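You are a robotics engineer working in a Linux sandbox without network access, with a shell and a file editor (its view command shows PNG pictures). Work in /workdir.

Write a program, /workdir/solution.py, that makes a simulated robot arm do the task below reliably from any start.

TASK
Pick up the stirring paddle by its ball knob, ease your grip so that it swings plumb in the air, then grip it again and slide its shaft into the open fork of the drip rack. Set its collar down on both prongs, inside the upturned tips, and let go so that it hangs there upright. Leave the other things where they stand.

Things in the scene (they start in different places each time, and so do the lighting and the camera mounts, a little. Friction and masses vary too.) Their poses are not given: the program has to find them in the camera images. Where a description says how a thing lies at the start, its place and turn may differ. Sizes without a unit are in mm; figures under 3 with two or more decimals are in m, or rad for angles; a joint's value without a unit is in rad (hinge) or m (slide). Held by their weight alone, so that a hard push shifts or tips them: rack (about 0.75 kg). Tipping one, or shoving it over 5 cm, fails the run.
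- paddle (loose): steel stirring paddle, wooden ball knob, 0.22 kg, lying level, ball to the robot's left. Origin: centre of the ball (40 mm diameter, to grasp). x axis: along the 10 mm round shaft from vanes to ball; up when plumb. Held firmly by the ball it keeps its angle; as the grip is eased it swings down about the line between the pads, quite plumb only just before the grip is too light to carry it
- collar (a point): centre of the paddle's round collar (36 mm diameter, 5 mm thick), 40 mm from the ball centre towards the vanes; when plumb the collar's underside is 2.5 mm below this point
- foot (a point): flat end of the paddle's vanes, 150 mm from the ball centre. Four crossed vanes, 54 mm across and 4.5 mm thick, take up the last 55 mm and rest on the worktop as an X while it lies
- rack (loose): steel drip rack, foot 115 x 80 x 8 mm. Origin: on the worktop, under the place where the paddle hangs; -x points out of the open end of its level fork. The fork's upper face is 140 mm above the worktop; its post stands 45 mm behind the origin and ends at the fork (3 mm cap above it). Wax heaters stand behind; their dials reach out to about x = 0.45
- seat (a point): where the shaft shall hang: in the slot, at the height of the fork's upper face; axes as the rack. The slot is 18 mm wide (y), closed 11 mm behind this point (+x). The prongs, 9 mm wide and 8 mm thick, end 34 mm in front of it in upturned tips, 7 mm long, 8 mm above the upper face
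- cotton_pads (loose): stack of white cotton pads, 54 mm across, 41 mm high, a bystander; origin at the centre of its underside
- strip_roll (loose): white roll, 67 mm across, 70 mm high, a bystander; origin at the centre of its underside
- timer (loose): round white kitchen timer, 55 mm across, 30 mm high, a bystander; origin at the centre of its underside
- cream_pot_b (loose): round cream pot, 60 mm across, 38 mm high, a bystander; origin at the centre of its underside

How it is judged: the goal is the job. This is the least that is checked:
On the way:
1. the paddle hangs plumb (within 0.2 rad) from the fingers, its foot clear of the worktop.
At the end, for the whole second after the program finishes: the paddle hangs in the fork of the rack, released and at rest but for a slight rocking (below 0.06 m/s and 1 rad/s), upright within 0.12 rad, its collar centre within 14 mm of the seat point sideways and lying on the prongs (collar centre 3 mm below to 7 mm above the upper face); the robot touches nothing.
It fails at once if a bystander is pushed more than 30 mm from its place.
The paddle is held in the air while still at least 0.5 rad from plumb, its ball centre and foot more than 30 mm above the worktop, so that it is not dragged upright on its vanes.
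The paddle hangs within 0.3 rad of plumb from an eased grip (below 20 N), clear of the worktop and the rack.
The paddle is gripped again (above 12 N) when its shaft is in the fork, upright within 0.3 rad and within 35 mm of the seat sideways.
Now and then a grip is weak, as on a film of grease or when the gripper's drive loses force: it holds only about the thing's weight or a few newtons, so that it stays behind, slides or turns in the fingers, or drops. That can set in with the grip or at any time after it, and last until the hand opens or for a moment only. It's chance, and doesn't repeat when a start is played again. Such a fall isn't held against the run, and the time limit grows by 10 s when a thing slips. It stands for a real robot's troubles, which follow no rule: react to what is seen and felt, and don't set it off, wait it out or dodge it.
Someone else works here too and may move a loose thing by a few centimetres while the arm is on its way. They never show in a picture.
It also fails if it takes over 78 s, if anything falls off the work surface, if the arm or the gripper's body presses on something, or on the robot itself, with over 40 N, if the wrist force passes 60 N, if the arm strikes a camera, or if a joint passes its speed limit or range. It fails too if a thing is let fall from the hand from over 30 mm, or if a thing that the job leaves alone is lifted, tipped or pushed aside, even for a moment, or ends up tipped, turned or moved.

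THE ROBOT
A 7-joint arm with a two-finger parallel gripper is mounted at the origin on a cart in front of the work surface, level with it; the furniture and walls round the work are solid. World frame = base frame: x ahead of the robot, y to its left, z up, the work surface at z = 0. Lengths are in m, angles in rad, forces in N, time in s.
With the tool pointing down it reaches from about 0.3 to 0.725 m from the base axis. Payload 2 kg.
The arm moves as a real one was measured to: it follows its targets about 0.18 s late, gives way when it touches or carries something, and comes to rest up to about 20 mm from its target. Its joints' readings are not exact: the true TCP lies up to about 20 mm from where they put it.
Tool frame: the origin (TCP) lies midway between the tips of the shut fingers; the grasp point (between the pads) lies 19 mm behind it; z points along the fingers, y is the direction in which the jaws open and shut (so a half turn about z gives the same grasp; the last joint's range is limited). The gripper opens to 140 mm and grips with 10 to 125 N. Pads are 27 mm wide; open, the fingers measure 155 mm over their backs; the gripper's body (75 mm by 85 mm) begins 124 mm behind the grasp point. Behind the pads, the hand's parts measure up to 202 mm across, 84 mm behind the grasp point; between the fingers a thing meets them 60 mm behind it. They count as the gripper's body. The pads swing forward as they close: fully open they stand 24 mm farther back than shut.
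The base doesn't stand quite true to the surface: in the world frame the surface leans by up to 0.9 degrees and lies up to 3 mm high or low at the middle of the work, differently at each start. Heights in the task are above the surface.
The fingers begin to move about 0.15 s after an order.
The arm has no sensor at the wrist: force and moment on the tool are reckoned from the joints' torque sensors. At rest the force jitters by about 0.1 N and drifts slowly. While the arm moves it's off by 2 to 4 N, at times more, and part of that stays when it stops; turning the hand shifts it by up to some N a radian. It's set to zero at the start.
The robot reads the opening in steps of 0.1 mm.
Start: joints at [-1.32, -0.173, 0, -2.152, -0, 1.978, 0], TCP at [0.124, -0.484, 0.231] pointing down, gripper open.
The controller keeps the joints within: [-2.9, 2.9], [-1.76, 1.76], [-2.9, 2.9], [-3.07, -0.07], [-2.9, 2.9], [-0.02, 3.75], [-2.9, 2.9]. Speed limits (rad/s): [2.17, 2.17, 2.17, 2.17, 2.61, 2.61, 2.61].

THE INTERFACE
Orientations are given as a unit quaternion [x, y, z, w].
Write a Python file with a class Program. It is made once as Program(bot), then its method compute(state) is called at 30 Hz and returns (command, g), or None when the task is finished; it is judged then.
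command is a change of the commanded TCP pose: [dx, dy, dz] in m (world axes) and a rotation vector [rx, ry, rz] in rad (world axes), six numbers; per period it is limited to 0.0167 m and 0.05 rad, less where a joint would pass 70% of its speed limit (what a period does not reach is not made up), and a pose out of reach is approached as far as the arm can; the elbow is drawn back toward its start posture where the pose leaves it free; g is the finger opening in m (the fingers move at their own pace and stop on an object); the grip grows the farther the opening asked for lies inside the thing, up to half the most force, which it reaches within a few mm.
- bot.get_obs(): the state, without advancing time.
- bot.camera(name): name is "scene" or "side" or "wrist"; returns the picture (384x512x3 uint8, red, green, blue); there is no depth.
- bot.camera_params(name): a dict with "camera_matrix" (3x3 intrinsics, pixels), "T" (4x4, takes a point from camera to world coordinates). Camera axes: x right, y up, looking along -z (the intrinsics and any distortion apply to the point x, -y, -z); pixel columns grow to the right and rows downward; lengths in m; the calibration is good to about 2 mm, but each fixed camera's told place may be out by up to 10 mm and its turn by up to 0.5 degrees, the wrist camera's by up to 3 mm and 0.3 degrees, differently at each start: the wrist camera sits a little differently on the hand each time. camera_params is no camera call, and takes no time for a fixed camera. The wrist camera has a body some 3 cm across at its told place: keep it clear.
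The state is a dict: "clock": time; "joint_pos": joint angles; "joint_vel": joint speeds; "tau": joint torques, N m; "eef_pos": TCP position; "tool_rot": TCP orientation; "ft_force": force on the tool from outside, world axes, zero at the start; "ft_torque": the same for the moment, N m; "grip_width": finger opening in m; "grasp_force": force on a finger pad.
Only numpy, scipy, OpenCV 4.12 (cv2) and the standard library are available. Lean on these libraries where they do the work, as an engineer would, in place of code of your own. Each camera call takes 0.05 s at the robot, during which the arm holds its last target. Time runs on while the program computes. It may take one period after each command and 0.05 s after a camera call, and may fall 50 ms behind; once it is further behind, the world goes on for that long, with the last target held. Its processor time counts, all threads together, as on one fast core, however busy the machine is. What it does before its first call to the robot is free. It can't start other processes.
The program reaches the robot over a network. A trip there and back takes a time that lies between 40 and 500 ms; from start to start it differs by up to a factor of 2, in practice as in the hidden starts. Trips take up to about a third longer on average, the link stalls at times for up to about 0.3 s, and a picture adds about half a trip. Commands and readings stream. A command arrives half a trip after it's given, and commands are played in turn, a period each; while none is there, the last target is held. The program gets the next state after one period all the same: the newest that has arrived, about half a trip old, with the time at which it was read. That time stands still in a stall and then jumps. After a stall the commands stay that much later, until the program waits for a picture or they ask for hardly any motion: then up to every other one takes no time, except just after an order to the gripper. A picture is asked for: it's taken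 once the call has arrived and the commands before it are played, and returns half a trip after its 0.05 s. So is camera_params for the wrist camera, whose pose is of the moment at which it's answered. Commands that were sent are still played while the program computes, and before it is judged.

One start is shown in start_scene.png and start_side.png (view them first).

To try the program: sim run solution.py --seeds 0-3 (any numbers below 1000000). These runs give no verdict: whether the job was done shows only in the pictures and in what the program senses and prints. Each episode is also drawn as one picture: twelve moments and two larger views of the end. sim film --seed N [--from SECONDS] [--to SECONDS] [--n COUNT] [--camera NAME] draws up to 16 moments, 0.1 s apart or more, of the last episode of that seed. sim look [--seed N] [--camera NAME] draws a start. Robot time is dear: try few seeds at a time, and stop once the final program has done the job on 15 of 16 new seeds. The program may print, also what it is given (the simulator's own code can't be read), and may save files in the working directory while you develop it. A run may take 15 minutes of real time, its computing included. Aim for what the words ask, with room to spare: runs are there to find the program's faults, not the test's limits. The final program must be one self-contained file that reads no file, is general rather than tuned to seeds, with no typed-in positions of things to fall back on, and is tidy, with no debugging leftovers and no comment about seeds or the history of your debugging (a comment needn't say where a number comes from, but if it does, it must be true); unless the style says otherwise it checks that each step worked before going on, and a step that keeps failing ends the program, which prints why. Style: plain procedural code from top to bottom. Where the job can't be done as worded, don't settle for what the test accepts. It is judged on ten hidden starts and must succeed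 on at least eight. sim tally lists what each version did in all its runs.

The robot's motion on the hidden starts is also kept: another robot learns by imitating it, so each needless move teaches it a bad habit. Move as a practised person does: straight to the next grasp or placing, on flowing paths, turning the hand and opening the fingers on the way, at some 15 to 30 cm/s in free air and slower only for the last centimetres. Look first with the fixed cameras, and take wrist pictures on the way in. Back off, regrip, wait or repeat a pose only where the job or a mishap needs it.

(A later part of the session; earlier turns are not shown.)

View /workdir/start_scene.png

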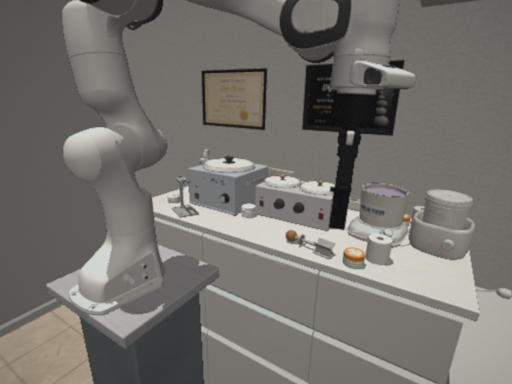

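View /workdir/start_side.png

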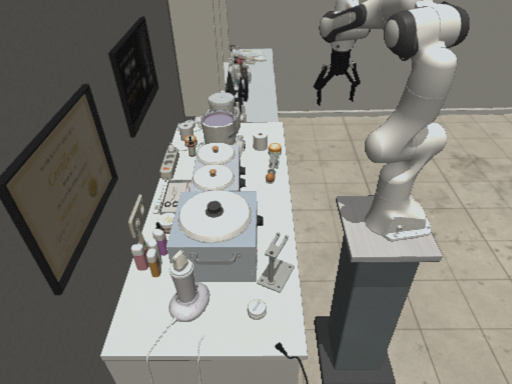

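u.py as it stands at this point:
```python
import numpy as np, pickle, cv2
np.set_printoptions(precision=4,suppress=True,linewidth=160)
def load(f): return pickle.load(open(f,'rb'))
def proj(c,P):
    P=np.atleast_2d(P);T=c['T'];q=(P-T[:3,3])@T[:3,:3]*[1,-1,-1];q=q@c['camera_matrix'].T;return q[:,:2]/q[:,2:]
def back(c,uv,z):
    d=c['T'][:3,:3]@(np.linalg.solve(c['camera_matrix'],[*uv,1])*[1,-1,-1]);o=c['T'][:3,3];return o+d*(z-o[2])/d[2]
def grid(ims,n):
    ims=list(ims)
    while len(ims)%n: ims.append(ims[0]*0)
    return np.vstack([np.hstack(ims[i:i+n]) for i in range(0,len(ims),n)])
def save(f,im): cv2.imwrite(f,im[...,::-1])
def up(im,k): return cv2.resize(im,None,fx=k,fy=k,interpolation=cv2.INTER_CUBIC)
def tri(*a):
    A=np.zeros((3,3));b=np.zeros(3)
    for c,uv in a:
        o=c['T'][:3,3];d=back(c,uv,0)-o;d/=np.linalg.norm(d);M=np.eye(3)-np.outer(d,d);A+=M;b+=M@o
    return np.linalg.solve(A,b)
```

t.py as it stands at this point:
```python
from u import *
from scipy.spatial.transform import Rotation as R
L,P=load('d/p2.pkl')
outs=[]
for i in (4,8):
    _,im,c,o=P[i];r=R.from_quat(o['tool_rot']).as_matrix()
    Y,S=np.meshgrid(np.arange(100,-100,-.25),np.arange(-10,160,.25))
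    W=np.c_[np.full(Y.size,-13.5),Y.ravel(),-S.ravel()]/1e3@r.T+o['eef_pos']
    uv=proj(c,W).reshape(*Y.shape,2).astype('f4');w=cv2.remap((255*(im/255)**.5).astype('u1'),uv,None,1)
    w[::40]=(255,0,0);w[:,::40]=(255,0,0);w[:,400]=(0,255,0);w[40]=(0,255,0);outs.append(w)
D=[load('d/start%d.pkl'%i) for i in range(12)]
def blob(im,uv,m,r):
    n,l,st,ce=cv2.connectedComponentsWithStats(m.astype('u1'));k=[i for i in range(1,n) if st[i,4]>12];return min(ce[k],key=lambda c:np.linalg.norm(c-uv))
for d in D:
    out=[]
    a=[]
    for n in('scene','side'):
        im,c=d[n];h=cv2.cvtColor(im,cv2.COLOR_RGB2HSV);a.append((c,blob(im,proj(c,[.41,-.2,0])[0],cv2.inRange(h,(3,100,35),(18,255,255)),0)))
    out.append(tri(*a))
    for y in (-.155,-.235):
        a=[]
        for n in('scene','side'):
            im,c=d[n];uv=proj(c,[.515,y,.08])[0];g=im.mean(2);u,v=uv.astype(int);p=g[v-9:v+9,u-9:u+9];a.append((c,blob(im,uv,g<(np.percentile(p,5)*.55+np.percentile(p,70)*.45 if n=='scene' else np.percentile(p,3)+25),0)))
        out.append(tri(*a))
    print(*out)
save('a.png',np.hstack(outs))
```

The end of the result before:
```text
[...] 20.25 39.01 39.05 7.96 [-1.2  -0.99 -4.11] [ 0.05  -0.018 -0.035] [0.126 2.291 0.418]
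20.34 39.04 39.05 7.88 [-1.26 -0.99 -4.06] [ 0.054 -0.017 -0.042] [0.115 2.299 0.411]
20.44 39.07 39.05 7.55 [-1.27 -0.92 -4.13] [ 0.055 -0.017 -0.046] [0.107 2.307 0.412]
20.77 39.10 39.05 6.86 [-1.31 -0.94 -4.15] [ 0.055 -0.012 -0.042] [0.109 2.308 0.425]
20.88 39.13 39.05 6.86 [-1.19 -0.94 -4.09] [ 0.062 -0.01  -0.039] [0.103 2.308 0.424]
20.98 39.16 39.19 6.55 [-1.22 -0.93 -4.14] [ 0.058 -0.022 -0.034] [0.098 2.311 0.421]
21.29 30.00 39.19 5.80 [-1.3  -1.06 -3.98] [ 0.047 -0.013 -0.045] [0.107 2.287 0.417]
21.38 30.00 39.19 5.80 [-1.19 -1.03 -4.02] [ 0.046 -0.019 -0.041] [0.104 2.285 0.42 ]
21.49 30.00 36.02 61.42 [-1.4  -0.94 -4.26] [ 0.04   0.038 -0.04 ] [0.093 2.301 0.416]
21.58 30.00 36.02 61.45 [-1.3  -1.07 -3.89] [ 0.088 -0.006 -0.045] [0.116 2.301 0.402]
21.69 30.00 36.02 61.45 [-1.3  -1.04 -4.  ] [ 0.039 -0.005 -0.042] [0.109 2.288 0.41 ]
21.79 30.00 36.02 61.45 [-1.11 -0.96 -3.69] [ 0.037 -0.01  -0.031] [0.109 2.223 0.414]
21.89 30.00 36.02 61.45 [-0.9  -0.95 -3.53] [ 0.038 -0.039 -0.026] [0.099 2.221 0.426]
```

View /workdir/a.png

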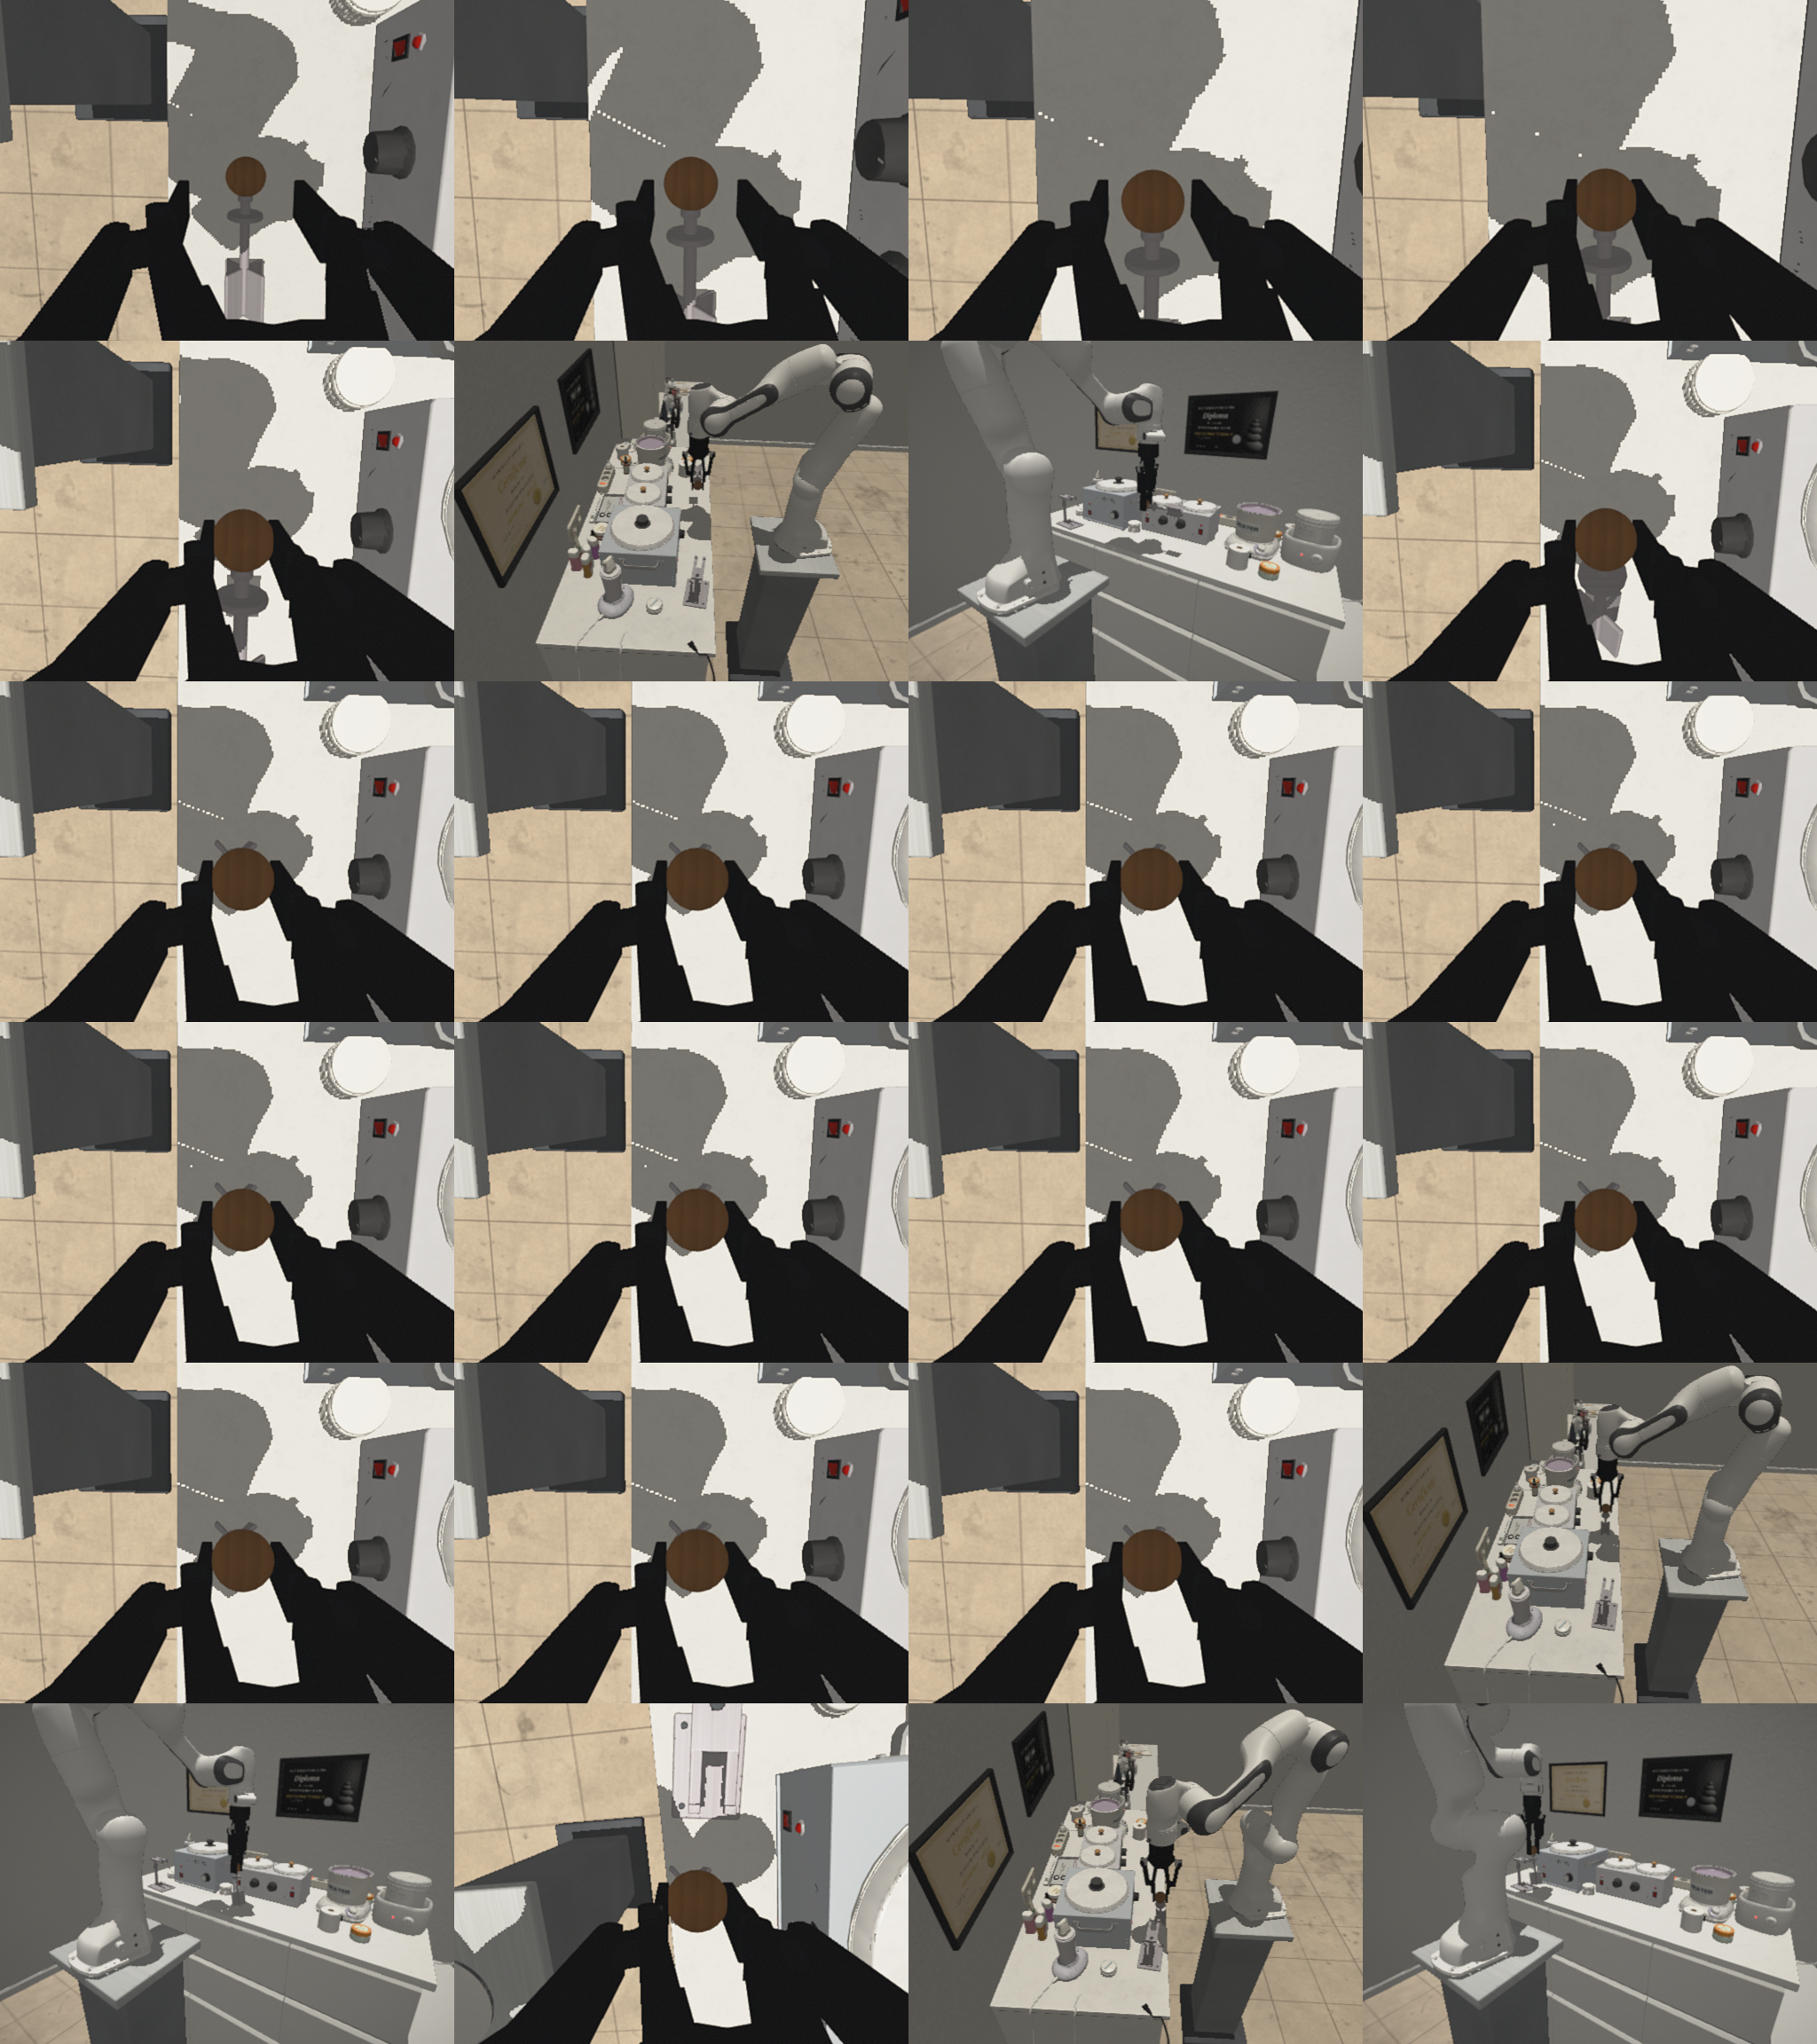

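```bash
cd /workdir; cat > t.py <<'E'
from u import *
L,P=load('d/p3.pkl')
g=lambda im:(255*(im/255)**.6).astype('u1')
ims=[g(up(P[i][1][165:245,233:313],5)) for i in (8,10,13,17,18,21)]
for i in (5,6,19,20,22,23):
    u,v=proj(P[i][2],P[i][3]['eef_pos']-[0,0,.05])[0].astype(int);ims.append(g(up(P[i][1][v-40:v+40,u-40:u+40],5)))
save('a.png',grid(ims,4))
from scipy.spatial.transform import Rotation as R
for i in (18,21):print(R.from_quat(P[i][3]['tool_rot']).as_matrix()[:,2])
E
python3 t.py
cat > idn.py <<'E'
from u import *
from scipy.spatial.transform import Rotation as R
from scipy.optimize import least_squares
DH=[(0,.333,0),(0,0,-1),(0,.316,1),(.0825,0,1),(-.0825,.384,-1),(0,0,1),(.088,0,1)]
def jac(q,tcp):
    T=np.eye(4);o=[];z=[]
    for (a,d,s),t in zip(DH,q):
        ca,sa=1-abs(s),s;c,n=np.cos(t),np.sin(t)
        T=T@np.array([[c,-n,0,a],[n*ca,c*ca,-sa,-d*sa],[n*sa,c*sa,ca,d*ca],[0,0,0,1]]);o.append(T[:3,3]);z.append(T[:3,2])
    o,z=np.array(o),np.array(z);return np.r_[np.cross(z,tcp-o).T,z.T]
if __name__=='__main__':
  L,P=load('d/p3.pkl')
  for s,p,q,g in L[::4]:
    if s['clock']>22.3:
        e=np.r_[p-s['eef_pos'],(R.from_quat(q)*R.from_quat(s['tool_rot']).inv()).as_rotvec()]
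        print('%.2f'%s['clock'],(p*1e3).round(0),(s['eef_pos']*1e3).round(1),(np.linalg.pinv(jac(s['joint_pos'],s['eef_pos']))@e*1e3).round(0).astype(int),((s['joint_pos']-L[-150][0]['joint_pos'])*1e3).round(0).astype(int))
E
python3 idn.py
```

View /workdir/a.png

```text
[ 0.0052  0.0006 -1.    ]
[-0.0194 -0.0199 -0.9996]
22.53 [ 400. -139.  165.] [ 401.3 -140.4  156.8] [ -1 -12   5  13  -1 -30  19] [-486  153   11   58    6  115 -620]
22.66 [ 399. -132.  166.] [ 401.3 -140.4  156.8] [  4 -23  14   6   3 -33  35] [-486  153   11   58    6  115 -620]
22.81 [ 398. -117.  168.] [ 401.6 -139.7  156.8] [ 16 -45  33  -9  11 -40  68] [-484  153   11   58    6  115 -617]
22.93 [396. -94. 171.] [ 402.1 -136.2  156.7] [ 31 -78  59 -31  22 -49 112] [-476  153   11   58    6  113 -604]
23.07 [394. -65. 175.] [ 402.5 -125.1  157.8] [  47 -109   80  -54   37  -52  147] [-458  148   20   58    6  102 -568]
23.20 [392. -33. 179.] [ 403.4 -106.8  161.2] [  60 -128   93  -67   57  -53  169] [-438  134   46   56    9   86 -514]
23.33 [389.  -3. 183.] [403.5 -77.5 165.8] [  64 -124   94  -62   66  -52  171] [-409  109   85   48   25   68 -442]
23.47 [387.  22. 186.] [401.6 -43.9 170.9] [  59 -103   84  -44   66  -47  155] [-373   78  128   37   47   49 -362]
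23.59 [386.  39. 189.] [398.6 -13.7 175.6] [ 48 -77  67 -26  59 -40 128] [-338   52  166   30   67   34 -288]
23.73 [385.  48. 190.] [395.2  14.7 180. ] [ 30 -51  39 -13  45 -30  83] [-301   31  199   26   85   20 -215]
23.88 [385.  50. 190.] [392.7  33.9 182.9] [ 15 -36  13  -9  31 -22  42] [-271   19  217   26   95   12 -162]
24.00 [385.  50. 190.] [391.5  42.6 184. ] [  7 -31  -1  -9  24 -18  20] [-251   15  220   26   96    9 -135]
24.13 [385.  50. 190.] [391.1  46.  184. ] [  4 -30  -6  -9  21 -18  10] [-243   15  220   26   96    9 -123]
24.27 [385.  50. 190.] [391.   46.9 184.1] [  4 -30  -6  -9  19 -17   8] [-238   15  217   26   96    9 -119]
24.40 [385.  50. 190.] [390.9  47.6 184.4] [  3 -29  -4  -9  15 -17   9] [-230   15  207   26   96    9 -117]
24.53 [385.  50. 190.] [390.7  48.6 184.5] [  2 -28  -2  -9  10 -16  11] [-220   15  197   25   96    9 -114]
24.68 [386.  49. 188.] [390.4  49.9 184.7] [ -1 -22  -2 -11   4  -8  10] [-209   15  187   25   96    9 -111]
24.81 [388.  45. 181.] [390.1  50.7 184.7] [ -6  -9  -4 -18  -1  12   4] [-199   15  178   24   94    9 -108]
24.93 [390.  42. 174.] [389.   49.8 183.8] [-10   5  -6 -24  -4  33   0] [-192   15  169   21   90    9 -106]
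25.07 [390.  41. 172.] [386.   46.4 180.7] [ -8  10  -4 -19  -2  41   1] [-187   16  158   14   83    9 -106]
25.20 [390.  41. 172.] [383.2  42.2 175.9] [ -4   6   0 -11   1  38   5] [-183   21  147    7   76   13 -106]
25.33 [390.  41. 172.] [383.   40.  171.8] [-1 -2  2 -7  2 30  7] [-178   29  137    2   70   20 -106]
25.48 [390.  41. 172.] [383.1  39.9 170.2] [-1 -7  3 -7  2 28 10] [-172   34  130    2   67   23 -106]
25.61 [390.  41. 172.] [383.1  40.2 170.1] [-2 -7  3 -7  2 28 12] [-165   35  124    2   65   24 -106]
25.73 [389.  42. 174.] [383.2  40.4 170.2] [  0 -16   5  -7   4  19  15] [-159   35  119    2   62   24 -104]
25.88 [381.  49. 185.] [383.2  40.4 170.3] [ 10 -53  13  -8  11 -18  28] [-153   35  113    2   59   24 -101]
26.00 [371.  58. 199.] [383.   41.8 170.4] [  20 -100   21   -9   19  -63   42] [-146   35  110    2   58   24  -97]
26.13 [366.  62. 206.] [383.1  47.  173.3] [  20 -113   20   -7   19  -84   40] [-132   27  110    2   58   22  -84]
26.27 [366.  63. 207.] [377.3  54.5 182. ] [ 10 -83   9  -3  13 -60  27] [-110   -1  110    2   58   -4  -64]
26.40 [366.  63. 207.] [371.3  60.3 193. ] [  2 -44   1  -1   8 -32  15] [-93 -37 110   2  58 -33 -47]
26.54 [366.  63. 207.] [369.6  62.4 200. ] [ -1 -22  -2   0   6 -20  11] [-86 -58 110   2  58 -45 -41]
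26.67 [366.  63. 207.] [369.6  62.6 201. ] [ -2 -19  -2   0   6 -19  11] [-85 -62 108   2  58 -46 -40]
26.81 [366.  62. 206.] [369.6  62.6 201.1] [ -2 -16   0   1   3 -16  11] [-81 -62 104   2  58 -46 -40]
26.94 [372.  60. 202.] [369.6  62.8 201.3] [-6  6 -2  6 -1  0  7] [-76 -62  98   2  57 -46 -39]
27.06 [381.  57. 196.] [369.6  62.7 201.3] [-12  40  -6  14  -6  25   1] [-72 -62  94   2  54 -46 -37]
27.21 [386.  55. 191.] [369.4  60.2 200. ] [-13  58  -7  20  -7  42  -1] [-69 -57  86   2  49 -46 -37]
27.32 [387.  55. 191.] [369.7  56.6 195.7] [-8 49 -4 22 -3 40  0] [-69 -45  78   2  42 -42 -37]
27.47 [387.  55. 191.] [373.3  53.3 188.9] [-3 26  0 22  0 21  3] [-69 -22  70   3  36 -25 -37]
27.60 [387.  55. 191.] [374.9  52.3 184.7] [-1 10  1 19  1 14  4] [-68  -6  65   5  34 -17 -37]
27.73 [387.  55. 191.] [375.6  52.7 184. ] [-1  4  1 16  1 13  5] [-65   0  63   8  33 -17 -37]
27.87 [387.  55. 191.] [376.2  53.2 184.6] [-2  5  1 15  1 14  6] [-61   0  60  10  31 -17 -37]
28.00 [389.  55. 189.] [376.5  53.3 184.9] [-2 11  2 14  1 21  8] [-58   0  58  10  30 -17 -37]
28.13 [391.  56. 184.] [376.5  53.3 185. ] [-2 25  3 13  1 35 10] [-56   0  55  10  29 -17 -37]
28.27 [393.  56. 181.] [377.2  53.4 184.6] [-2 34  4 13  1 44 11] [-54   2  53  10  28 -14 -37]
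28.40 [394.  56. 180.] [379.5  54.  182.4] [-2 29  4 13  1 36 12] [-51  10  52  10  27  -4 -37]
28.53 [394.  56. 180.] [381.7  54.5 178.6] [-3 17  3 13  1 24 13] [-49  22  50  10  26   8 -37]
28.68 [394.  56. 180.] [382.4  54.7 175.4] [-3  7  3 13  1 18 14] [-47  32  48  10  25  14 -36]
28.79 [394.  56. 180.] [382.4  54.7 174.5] [-3  4  3 13  1 17 14] [-45  35  47  10  24  15 -36]
28.94 [394.  56. 180.] [382.4  54.7 174.5] [-3  4  3 13  1 16 14] [-43  35  44  10  23  15 -35]
29.07 [393.  54. 182.] [382.4  54.8 174.5] [-5  0  0 15 -1 11 10] [-41  35  43  10  22  15 -34]
29.21 [393.  48. 187.] [382.4  54.7 174.5] [-10 -10  -9  21  -5  -5  -1] [-39  35  41  11  21  15 -34]
29.33 [392.  43. 193.] [383.3  53.4 175.1] [-14 -20 -16  25  -8 -21 -11] [-38  35  37  12  19  15 -34]
29.47 [392.  41. 195.] [386.2  49.6 177.5] [-11 -23 -14  22  -6 -27 -12] [-38  35  28  17  13  15 -34]
29.60 [392.  41. 195.] [390.2  45.1 180.9] [ -4 -22  -8  15  -3 -27 -10] [-38  35  16  24   7  15 -34]
29.73 [392.  41. 195.] [392.7  42.6 183.1] [ -1 -22  -4  11  -1 -26  -9] [-38  34   9  29   4  15 -34]
29.87 [392.  41. 195.] [393.1  42.4 183.6] [ -1 -21  -4  10  -1 -26  -8] [-38  34   8  29   3  15 -34]
30.00 [392.  41. 195.] [393.1  42.4 183.6] [ -1 -21  -4  10  -1 -26  -8] [-38  34   8  29   3  15 -34]
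30.13 [391.  42. 194.] [393.1  42.4 183.6] [  1 -26  -1   6   0 -27  -5] [-38  34   8  29   3  15 -34]
30.27 [384.  50. 193.] [393.1  42.4 183.6] [ 10 -43  11 -11   7 -27  11] [-38  34   8  29   3  15 -34]
30.40 [376.  60. 192.] [393.   42.7 183.7] [ 19 -65  25 -32  14 -28  30] [-37  34   8  29   3  15 -34]
30.53 [372.  64. 192.] [390.9  46.1 184.5] [ 19 -72  29 -41  17 -22  41] [-29  30  10  29   3   9 -33]
30.68 [372.  65. 192.] [386.   53.6 185.1] [ 11 -60  16 -34  16 -16  30] [-15  19  19  22   3   2 -19]
30.80 [372.  65. 192.] [381.5  59.5 185.2] [  5 -47   4 -22  15 -14  17] [-5  6 28 12  3  0 -5]
30.89 [372.  65. 192.] [379.7  61.1 185.3] [  3 -40   0 -17  14 -15  14] [-1 -1 30  7  3  0 -1]
31.07 [372.  65. 192.] [378.5  61.1 185.5] [  2 -34   0 -12  14 -15  13] [ 0 -6 30  2  3  0  0]
31.21 [372.  64. 191.] [378.5  61.1 185.5] [  2 -33  -1 -12  14 -14  12] [ 0 -7 30  2  3  0  0]
31.33 [375.  60. 189.] [378.4  61.1 185.4] [ -3 -24  -7 -10  10  -7   4] [ 0 -7 30  2  3  0  0]
31.48 [379.  54. 187.] [378.4  61.1 185.4] [-10 -10 -17  -7   4   4  -9] [ 0 -7 30  2  3  0  0]
31.61 [382.  50. 185.] [378.3  60.7 185.2] [-14  -1 -22  -4  -1  11 -17] [ 0 -7 28  2  3  0  0]
31.73 [383.  49. 184.] [378.1  58.4 184.7] [-11   1 -18  -3  -3  12 -17] [ 0 -7 20  1  3  0  0]
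31.87 [383.  49. 184.] [378.2  54.7 184. ] [ -6   0 -11  -2  -4  12 -14] [ 0 -5  7  0  2  0  0]
32.01 [383.  49. 184.] [378.1  52.3 182.8] [ -3  -3  -7  -2  -4  12 -13] [ 0 -2  0  0  0  0  0]
32.13 [383.  49. 184.] [377.9  52.1 182.2] [ -2  -5  -6  -2  -4  12 -13] [0 0 0 0 0 0 0]
32.27 [383.  49. 184.] [377.8  52.1 182. ] [ -2  -6  -6  -2  -4  12 -13] [0 0 0 0 0 0 0]
32.40 [382.  50. 186.] [377.8  52.1 182. ] [ -1 -11  -5  -1  -3   6 -11] [0 0 0 0 0 0 0]
32.54 [380.  52. 190.] [377.8  52.1 182. ] [  1 -20  -2   0  -1  -5  -7] [0 0 0 0 0 0 0]
32.67 [378.  53. 192.] [377.8  52.1 182. ] [  2 -28   0   2   0 -13  -4] [0 0 0 0 0 0 0]
32.80 [377.  53. 193.] [377.8  52.1 182. ] [  3 -30   1   2   0 -16  -3] [0 0 0 0 0 0 0]
32.94 [377.  53. 193.] [377.9  52.1 182.3] [  3 -29   1   2   0 -16  -3] [ 0 -1  0  0  0  0  0]
33.07 [377.  53. 193.] [378.1  52.1 182.9] [  3 -27   1   2   0 -16  -3] [ 0 -2  0  0  0  0  0]
33.20 [377.  53. 193.] [378.3  52.2 183.4] [  3 -26   1   2   0 -16  -3] [ 0 -4  0  0  0  0  0]
33.34 [378.  53. 193.] [378.4  52.2 183.5] [  3 -26   1   2   0 -16  -3] [ 0 -4  0  0  0  0  0]
33.47 [379.  52. 195.] [378.4  52.2 183.5] [  1 -23  -1   9   0 -19  -6] [ 0 -4  0  0  0  0  0]
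33.61 [383.  50. 199.] [378.4  52.2 183.5] [ -2 -15  -5  26  -3 -29 -11] [ 0 -4  0  0  0  0  0]
33.73 [387.  47. 203.] [378.5  52.2 183.7] [ -5  -7 -10  44  -6 -39 -17] [ 0 -4  0  0  0  0  0]
33.87 [388.  47. 205.] [381.   52.5 186.2] [ -6  -4 -12  45  -6 -43 -19] [ 0 -4  0  6  0  0  0]
34.00 [388.  47. 205.] [384.9  52.  191.2] [ -5  -3 -11  34  -5 -38 -19] [ 0 -4 -2 18 -2 -5  0]
34.13 [388.  47. 205.] [387.4  51.1 195.3] [ -3  -3  -9  24  -4 -31 -18] [  0  -4  -5  27  -4 -11   0]
34.27 [388.  47. 205.] [388.1  50.8 196.5] [ -2  -2  -9  22  -4 -29 -18] [  0  -4  -6  30  -4 -13   0]
34.41 [388.  47. 205.] [387.9  50.8 196.5] [ -2  -2  -9  22  -4 -29 -18] [  0  -4  -6  30  -4 -13   0]
34.54 [389.  47. 204.] [387.9  50.7 196.5] [ -2  -1  -8  20  -3 -26 -17] [  0  -4  -6  30  -4 -14   0]
34.66 [389.  49. 200.] [387.9  50.7 196.5] [  0   6  -5  15  -2 -13 -14] [  0  -4  -6  30  -4 -14   0]
34.81 [390.  51. 195.] [387.9  50.7 196.4] [  2  15  -2   8   0   2 -10] [  0  -4  -6  30  -4 -14   0]
34.94 [391.  52. 192.] [387.6  50.7 195.7] [ 3 18 -1  5  0 10 -8] [  0  -2  -6  30  -4 -14   0]
35.07 [391.  52. 192.] [386.8  50.6 193.3] [ 3 12 -1  5  0 10 -8] [  0   4  -6  30  -4 -14   0]
35.21 [391.  52. 192.] [385.5  50.4 189.8] [ 3  3  0  5  0 10 -8] [  0  13  -6  30  -4 -14   0]
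35.33 [391.  52. 192.] [384.9  50.4 188. ] [ 3 -2  0  5  0 10 -8] [  0  18  -6  30  -4 -14   0]
35.46 [391.  52. 192.] [384.7  50.3 187.7] [ 3 -3  0  5  0 10 -8] [  0  19  -6  30  -4 -14   0]
35.60 [391.  53. 192.] [384.7  50.3 187.7] [ 3 -3  0  5  1 10 -7] [  0  19  -6  30  -4 -14   0]
35.74 [391.  58. 192.] [384.7  50.3 187.7] [ 9 -1  8  6  5 11  4] [  0  19  -6  30  -4 -14   0]
35.88 [390.  72. 192.] [384.7  50.4 187.7] [22  3 27  9 16 12 29] [  0  19  -6  30  -4 -14   0]
36.00 [389.  92. 191.] [384.5  52.1 187.7] [39 10 55 14 33 14 68] [  1  19  -2  30  -4 -14   0]
36.14 [388. 118. 191.] [383.3  59.7 187.5] [ 54  23  77  25  52  16 107] [ 10  19  13  30  -4 -14   9]
36.27 [387. 144. 191.] [380.7  75.  186.7] [ 62  39  89  40  62  19 125] [ 28  22  38  31   3 -14  40]
36.40 [386. 166. 190.] [378.1  98.9 186.5] [ 56  55  83  54  59  21 120] [ 54  32  72  40  17 -12  89]
36.53 [385. 181. 190.] [376.6 125.3 186.6] [42 60 64 59 48 21 97] [ 84  49 106  56  30  -8 142]
36.67 [385. 189. 190.] [375.5 149.  186.4] [25 51 39 52 35 19 65] [111  71 134  75  39  -5 190]
36.80 [385. 190. 190.] [375.1 166.5 185.8] [11 33 15 37 25 17 35] [134  94 151  94  43  -2 226]
36.94 [385. 190. 190.] [375.4 176.6 185. ] [ 3 16  2 22 20 17 17] [150 112 156 109  43  -2 247]
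37.06 [385. 190. 190.] [376.  179.5 184.5] [ 2  8 -1 16 19 17 12] [155 120 156 115  43  -2 253]
37.21 [385. 190. 190.] [376.3 180.2 184.2] [ 1  4 -2 14 18 17 11] [156 123 155 117  43  -2 254]
37.33 [385. 190. 190.] [376.2 180.6 184.3] [ 1  4 -2 14 17 17 11] [160 123 152 117  43  -2 255]
```

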